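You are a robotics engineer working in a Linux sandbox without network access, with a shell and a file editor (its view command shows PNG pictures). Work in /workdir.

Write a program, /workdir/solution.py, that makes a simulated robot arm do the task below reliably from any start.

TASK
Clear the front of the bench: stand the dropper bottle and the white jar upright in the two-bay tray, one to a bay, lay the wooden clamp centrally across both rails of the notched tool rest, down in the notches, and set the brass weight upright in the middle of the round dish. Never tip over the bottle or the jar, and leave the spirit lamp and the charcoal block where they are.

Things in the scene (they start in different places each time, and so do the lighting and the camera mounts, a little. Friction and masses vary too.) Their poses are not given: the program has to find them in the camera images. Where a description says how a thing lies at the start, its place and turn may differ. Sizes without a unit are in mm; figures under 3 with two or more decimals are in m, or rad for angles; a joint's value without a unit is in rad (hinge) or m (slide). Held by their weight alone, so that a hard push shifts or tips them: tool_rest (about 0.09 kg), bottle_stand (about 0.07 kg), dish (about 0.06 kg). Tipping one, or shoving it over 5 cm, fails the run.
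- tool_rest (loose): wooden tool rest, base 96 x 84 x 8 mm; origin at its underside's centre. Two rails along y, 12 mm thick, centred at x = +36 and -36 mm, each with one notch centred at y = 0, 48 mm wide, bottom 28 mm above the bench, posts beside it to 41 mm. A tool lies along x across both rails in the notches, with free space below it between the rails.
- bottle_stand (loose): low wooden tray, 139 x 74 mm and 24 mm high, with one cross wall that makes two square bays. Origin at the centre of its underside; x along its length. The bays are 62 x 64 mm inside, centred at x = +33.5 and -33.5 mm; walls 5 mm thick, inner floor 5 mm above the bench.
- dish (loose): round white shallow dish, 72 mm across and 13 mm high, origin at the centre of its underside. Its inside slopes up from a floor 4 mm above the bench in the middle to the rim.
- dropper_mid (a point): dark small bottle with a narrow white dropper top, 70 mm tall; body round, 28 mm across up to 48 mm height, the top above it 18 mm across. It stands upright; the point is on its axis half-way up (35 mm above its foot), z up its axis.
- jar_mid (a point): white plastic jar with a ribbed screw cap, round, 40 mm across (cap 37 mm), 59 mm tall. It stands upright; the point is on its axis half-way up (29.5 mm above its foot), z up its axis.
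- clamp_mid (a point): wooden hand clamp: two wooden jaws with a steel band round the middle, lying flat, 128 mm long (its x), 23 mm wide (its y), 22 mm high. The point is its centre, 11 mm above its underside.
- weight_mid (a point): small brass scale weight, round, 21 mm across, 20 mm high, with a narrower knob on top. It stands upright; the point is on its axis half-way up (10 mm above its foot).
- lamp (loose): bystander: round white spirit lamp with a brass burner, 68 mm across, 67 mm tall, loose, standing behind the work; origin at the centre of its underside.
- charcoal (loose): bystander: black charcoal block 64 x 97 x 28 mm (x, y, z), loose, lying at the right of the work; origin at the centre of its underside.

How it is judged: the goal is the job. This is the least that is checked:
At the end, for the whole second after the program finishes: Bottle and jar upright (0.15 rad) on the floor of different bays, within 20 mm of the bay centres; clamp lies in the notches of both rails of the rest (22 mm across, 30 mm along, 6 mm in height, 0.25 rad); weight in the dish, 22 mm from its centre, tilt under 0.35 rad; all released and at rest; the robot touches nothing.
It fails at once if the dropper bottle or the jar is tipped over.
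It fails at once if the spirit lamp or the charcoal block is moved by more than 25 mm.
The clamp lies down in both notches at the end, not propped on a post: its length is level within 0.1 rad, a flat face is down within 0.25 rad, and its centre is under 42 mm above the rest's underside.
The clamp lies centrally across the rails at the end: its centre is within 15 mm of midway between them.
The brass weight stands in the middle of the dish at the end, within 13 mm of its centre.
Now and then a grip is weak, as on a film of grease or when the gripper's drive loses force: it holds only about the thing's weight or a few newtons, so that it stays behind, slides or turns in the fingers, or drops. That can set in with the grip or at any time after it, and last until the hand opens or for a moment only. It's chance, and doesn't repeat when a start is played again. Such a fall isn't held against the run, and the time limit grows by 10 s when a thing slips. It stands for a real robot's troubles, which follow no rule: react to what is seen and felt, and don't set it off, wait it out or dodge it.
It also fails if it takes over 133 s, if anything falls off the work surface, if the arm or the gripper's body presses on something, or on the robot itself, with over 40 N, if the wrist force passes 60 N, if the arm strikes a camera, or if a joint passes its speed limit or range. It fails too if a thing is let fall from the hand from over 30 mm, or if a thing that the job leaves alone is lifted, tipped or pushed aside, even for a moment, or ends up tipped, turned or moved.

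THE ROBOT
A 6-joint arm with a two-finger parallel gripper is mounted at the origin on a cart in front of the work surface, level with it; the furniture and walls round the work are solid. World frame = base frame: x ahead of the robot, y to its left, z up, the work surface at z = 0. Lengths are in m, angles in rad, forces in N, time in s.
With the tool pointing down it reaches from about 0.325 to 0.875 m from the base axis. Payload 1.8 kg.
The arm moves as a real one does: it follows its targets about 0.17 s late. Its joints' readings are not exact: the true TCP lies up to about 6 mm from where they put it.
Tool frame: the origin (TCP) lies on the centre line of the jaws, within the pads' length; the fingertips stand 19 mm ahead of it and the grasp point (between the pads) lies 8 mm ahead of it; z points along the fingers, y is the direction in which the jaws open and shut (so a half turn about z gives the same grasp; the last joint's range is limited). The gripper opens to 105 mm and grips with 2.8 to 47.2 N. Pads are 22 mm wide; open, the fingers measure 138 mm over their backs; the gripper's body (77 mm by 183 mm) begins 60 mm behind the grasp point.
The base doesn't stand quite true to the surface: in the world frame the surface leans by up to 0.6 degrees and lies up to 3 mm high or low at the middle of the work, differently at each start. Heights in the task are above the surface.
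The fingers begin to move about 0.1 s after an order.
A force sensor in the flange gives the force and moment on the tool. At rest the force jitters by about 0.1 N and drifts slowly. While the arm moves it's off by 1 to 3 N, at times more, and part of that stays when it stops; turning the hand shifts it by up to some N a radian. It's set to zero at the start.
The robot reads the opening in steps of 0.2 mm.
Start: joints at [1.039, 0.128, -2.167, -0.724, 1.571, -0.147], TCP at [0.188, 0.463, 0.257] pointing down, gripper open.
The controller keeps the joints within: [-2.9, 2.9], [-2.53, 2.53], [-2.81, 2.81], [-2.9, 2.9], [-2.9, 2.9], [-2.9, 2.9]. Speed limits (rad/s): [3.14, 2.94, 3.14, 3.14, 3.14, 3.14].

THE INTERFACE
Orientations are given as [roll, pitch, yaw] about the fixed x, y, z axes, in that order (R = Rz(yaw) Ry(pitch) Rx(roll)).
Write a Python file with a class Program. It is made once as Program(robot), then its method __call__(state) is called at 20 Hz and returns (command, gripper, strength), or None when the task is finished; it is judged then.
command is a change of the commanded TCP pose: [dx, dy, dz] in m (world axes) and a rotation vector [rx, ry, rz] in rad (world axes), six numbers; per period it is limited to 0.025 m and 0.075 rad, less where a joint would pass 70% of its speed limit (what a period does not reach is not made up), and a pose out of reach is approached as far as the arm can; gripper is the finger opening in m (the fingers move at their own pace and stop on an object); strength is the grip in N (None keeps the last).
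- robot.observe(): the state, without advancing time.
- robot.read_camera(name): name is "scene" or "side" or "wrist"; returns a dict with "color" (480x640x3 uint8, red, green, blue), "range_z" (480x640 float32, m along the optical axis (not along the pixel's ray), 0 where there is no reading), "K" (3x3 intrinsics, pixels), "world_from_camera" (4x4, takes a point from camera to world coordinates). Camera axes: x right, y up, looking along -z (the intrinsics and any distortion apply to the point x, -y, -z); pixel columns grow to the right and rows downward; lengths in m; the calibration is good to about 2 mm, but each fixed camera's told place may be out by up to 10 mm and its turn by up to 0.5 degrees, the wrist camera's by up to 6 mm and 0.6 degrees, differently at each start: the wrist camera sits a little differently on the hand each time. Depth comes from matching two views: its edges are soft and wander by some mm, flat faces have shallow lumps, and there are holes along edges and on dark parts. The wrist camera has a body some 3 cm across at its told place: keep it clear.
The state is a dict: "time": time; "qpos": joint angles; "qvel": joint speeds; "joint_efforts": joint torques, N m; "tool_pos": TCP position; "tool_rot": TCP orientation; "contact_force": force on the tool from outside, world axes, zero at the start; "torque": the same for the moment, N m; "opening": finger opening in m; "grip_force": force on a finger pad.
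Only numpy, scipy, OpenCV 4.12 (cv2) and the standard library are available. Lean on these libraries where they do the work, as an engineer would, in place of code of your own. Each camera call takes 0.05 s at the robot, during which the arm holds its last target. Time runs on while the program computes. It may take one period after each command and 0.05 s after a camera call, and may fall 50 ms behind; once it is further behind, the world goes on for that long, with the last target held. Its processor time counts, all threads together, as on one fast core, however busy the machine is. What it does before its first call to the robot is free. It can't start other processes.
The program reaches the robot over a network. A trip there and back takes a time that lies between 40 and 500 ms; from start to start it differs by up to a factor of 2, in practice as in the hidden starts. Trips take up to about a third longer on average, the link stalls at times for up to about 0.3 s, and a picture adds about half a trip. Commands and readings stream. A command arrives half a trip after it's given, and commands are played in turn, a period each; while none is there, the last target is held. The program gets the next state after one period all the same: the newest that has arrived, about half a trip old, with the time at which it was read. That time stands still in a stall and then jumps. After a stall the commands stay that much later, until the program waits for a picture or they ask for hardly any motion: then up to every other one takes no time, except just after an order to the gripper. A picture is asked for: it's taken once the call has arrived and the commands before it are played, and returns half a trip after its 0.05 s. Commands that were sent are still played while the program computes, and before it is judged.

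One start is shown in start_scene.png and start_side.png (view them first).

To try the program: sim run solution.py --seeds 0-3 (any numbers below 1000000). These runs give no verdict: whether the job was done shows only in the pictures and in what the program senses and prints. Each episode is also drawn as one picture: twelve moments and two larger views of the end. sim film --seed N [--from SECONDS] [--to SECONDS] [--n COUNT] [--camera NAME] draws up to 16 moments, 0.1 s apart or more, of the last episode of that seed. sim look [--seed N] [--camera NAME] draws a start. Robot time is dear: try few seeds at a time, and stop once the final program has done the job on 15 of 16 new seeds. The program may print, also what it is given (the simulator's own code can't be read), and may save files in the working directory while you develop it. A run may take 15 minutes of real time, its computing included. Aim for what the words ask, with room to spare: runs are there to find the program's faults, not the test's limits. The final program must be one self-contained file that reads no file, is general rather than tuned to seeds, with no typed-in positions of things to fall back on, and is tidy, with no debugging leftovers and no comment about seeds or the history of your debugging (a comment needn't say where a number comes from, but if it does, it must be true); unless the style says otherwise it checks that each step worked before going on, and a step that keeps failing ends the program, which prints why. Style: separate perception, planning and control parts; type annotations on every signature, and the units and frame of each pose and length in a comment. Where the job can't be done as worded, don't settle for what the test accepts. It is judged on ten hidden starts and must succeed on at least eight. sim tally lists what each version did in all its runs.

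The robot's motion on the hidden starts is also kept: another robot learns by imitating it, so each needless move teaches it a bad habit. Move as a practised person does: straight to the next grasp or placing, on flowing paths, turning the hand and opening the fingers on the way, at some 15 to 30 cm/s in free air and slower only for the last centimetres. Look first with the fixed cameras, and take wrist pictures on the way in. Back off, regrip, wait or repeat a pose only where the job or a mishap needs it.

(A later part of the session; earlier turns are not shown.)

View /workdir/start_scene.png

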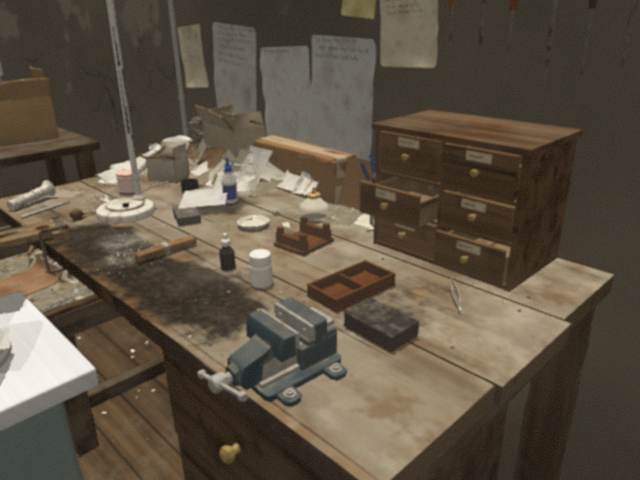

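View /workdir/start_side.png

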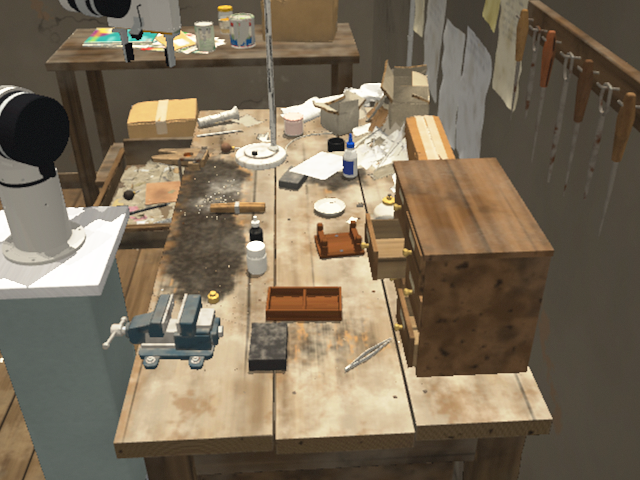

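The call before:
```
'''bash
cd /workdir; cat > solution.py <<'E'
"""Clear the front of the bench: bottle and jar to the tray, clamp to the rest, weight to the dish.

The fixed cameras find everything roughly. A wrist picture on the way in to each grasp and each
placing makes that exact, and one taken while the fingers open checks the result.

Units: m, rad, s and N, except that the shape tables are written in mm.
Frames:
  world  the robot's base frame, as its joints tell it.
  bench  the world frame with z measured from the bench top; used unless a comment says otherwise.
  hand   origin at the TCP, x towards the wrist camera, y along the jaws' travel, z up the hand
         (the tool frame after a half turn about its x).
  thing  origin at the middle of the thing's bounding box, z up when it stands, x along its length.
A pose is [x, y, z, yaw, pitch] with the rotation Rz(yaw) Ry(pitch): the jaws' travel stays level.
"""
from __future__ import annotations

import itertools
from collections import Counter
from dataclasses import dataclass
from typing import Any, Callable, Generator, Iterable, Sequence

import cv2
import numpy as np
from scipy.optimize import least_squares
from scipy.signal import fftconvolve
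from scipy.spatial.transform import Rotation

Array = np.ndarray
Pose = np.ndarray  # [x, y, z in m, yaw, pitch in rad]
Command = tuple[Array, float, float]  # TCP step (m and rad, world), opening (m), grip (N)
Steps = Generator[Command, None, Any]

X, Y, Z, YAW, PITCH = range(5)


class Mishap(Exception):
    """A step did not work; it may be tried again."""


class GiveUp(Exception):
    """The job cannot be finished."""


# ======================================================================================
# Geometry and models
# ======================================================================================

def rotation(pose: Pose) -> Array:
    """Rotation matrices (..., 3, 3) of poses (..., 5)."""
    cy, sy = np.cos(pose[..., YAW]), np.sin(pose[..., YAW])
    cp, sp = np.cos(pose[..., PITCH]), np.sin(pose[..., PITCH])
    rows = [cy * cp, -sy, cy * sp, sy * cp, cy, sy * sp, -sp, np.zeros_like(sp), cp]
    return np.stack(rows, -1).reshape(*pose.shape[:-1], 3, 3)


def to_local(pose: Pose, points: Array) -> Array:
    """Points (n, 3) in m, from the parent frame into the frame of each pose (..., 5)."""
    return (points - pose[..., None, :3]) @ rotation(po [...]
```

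View /workdir/t.png

```text
0 [0.009 0.032 0.101 0.008 0.008] 4051 [ 0.005  0.004 -0.003] 7 weight [ 0.417 -0.017  0.024  0.662  0.   ]
1 [0.005 0.031 0.097 0.008 0.009] 3789 [ 0.004 -0.003 -0.002] 7 bottle [0.464 0.018 0.044 1.186 0.   ]
2 [0.004 0.029 0.15  0.007 0.009] 3965 [ 0.006  0.002 -0.001] 7 jar [ 0.443  0.093  0.044 -0.123  0.   ]
3 [0.005 0.031 0.145 0.008 0.009] 3982 [ 0.001  0.002 -0.004] 7 weight [0.452 0.04  0.024 1.71  0.   ]
4 [0.005 0.031 0.213 0.008 0.008] 3921 [-0.003  0.003  0.001] 7 jar [0.412 0.108 0.044 1.448 0.   ]
5 [0.007 0.033 0.149 0.008 0.008] 4075 [0.001 0.002 0.003] 7 weight [0.402 0.109 0.024 0.401 0.   ]
6 [0.005 0.032 0.149 0.008 0.008] 3919 [ 0.002  0.003 -0.005] 7 bottle [ 0.423 -0.082  0.044  0.401  0.   ]
7 [0.004 0.032 0.1   0.008 0.009] 3814 [ 0.002 -0.    -0.003] 7 bottle [0.458 0.083 0.044 0.662 0.   ]
8 [0.005 0.031 0.149 0.008 0.009] 3953 [ 0.001  0.004 -0.003] 7 jar [ 0.442 -0.037  0.044  1.186  0.   ]
9 [0.004 0.033 0.097 0.008 0.009] 3842 [ 0.003 -0.001 -0.003] 7 weight [0.458 0.101 0.024 0.139 0.   ]
10 [0.005 0.033 0.129 0.008 0.007] 4426 [ 0.005 -0.002  0.001] 6 jar [0.462 0.108 0.044 1.448 0.   ]
11 [0.005 0.034 0.098 0.008 0.009] 4018 [0.006 0.003 0.001] 7 jar [0.473 0.042 0.044 0.924 0.   ]
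```

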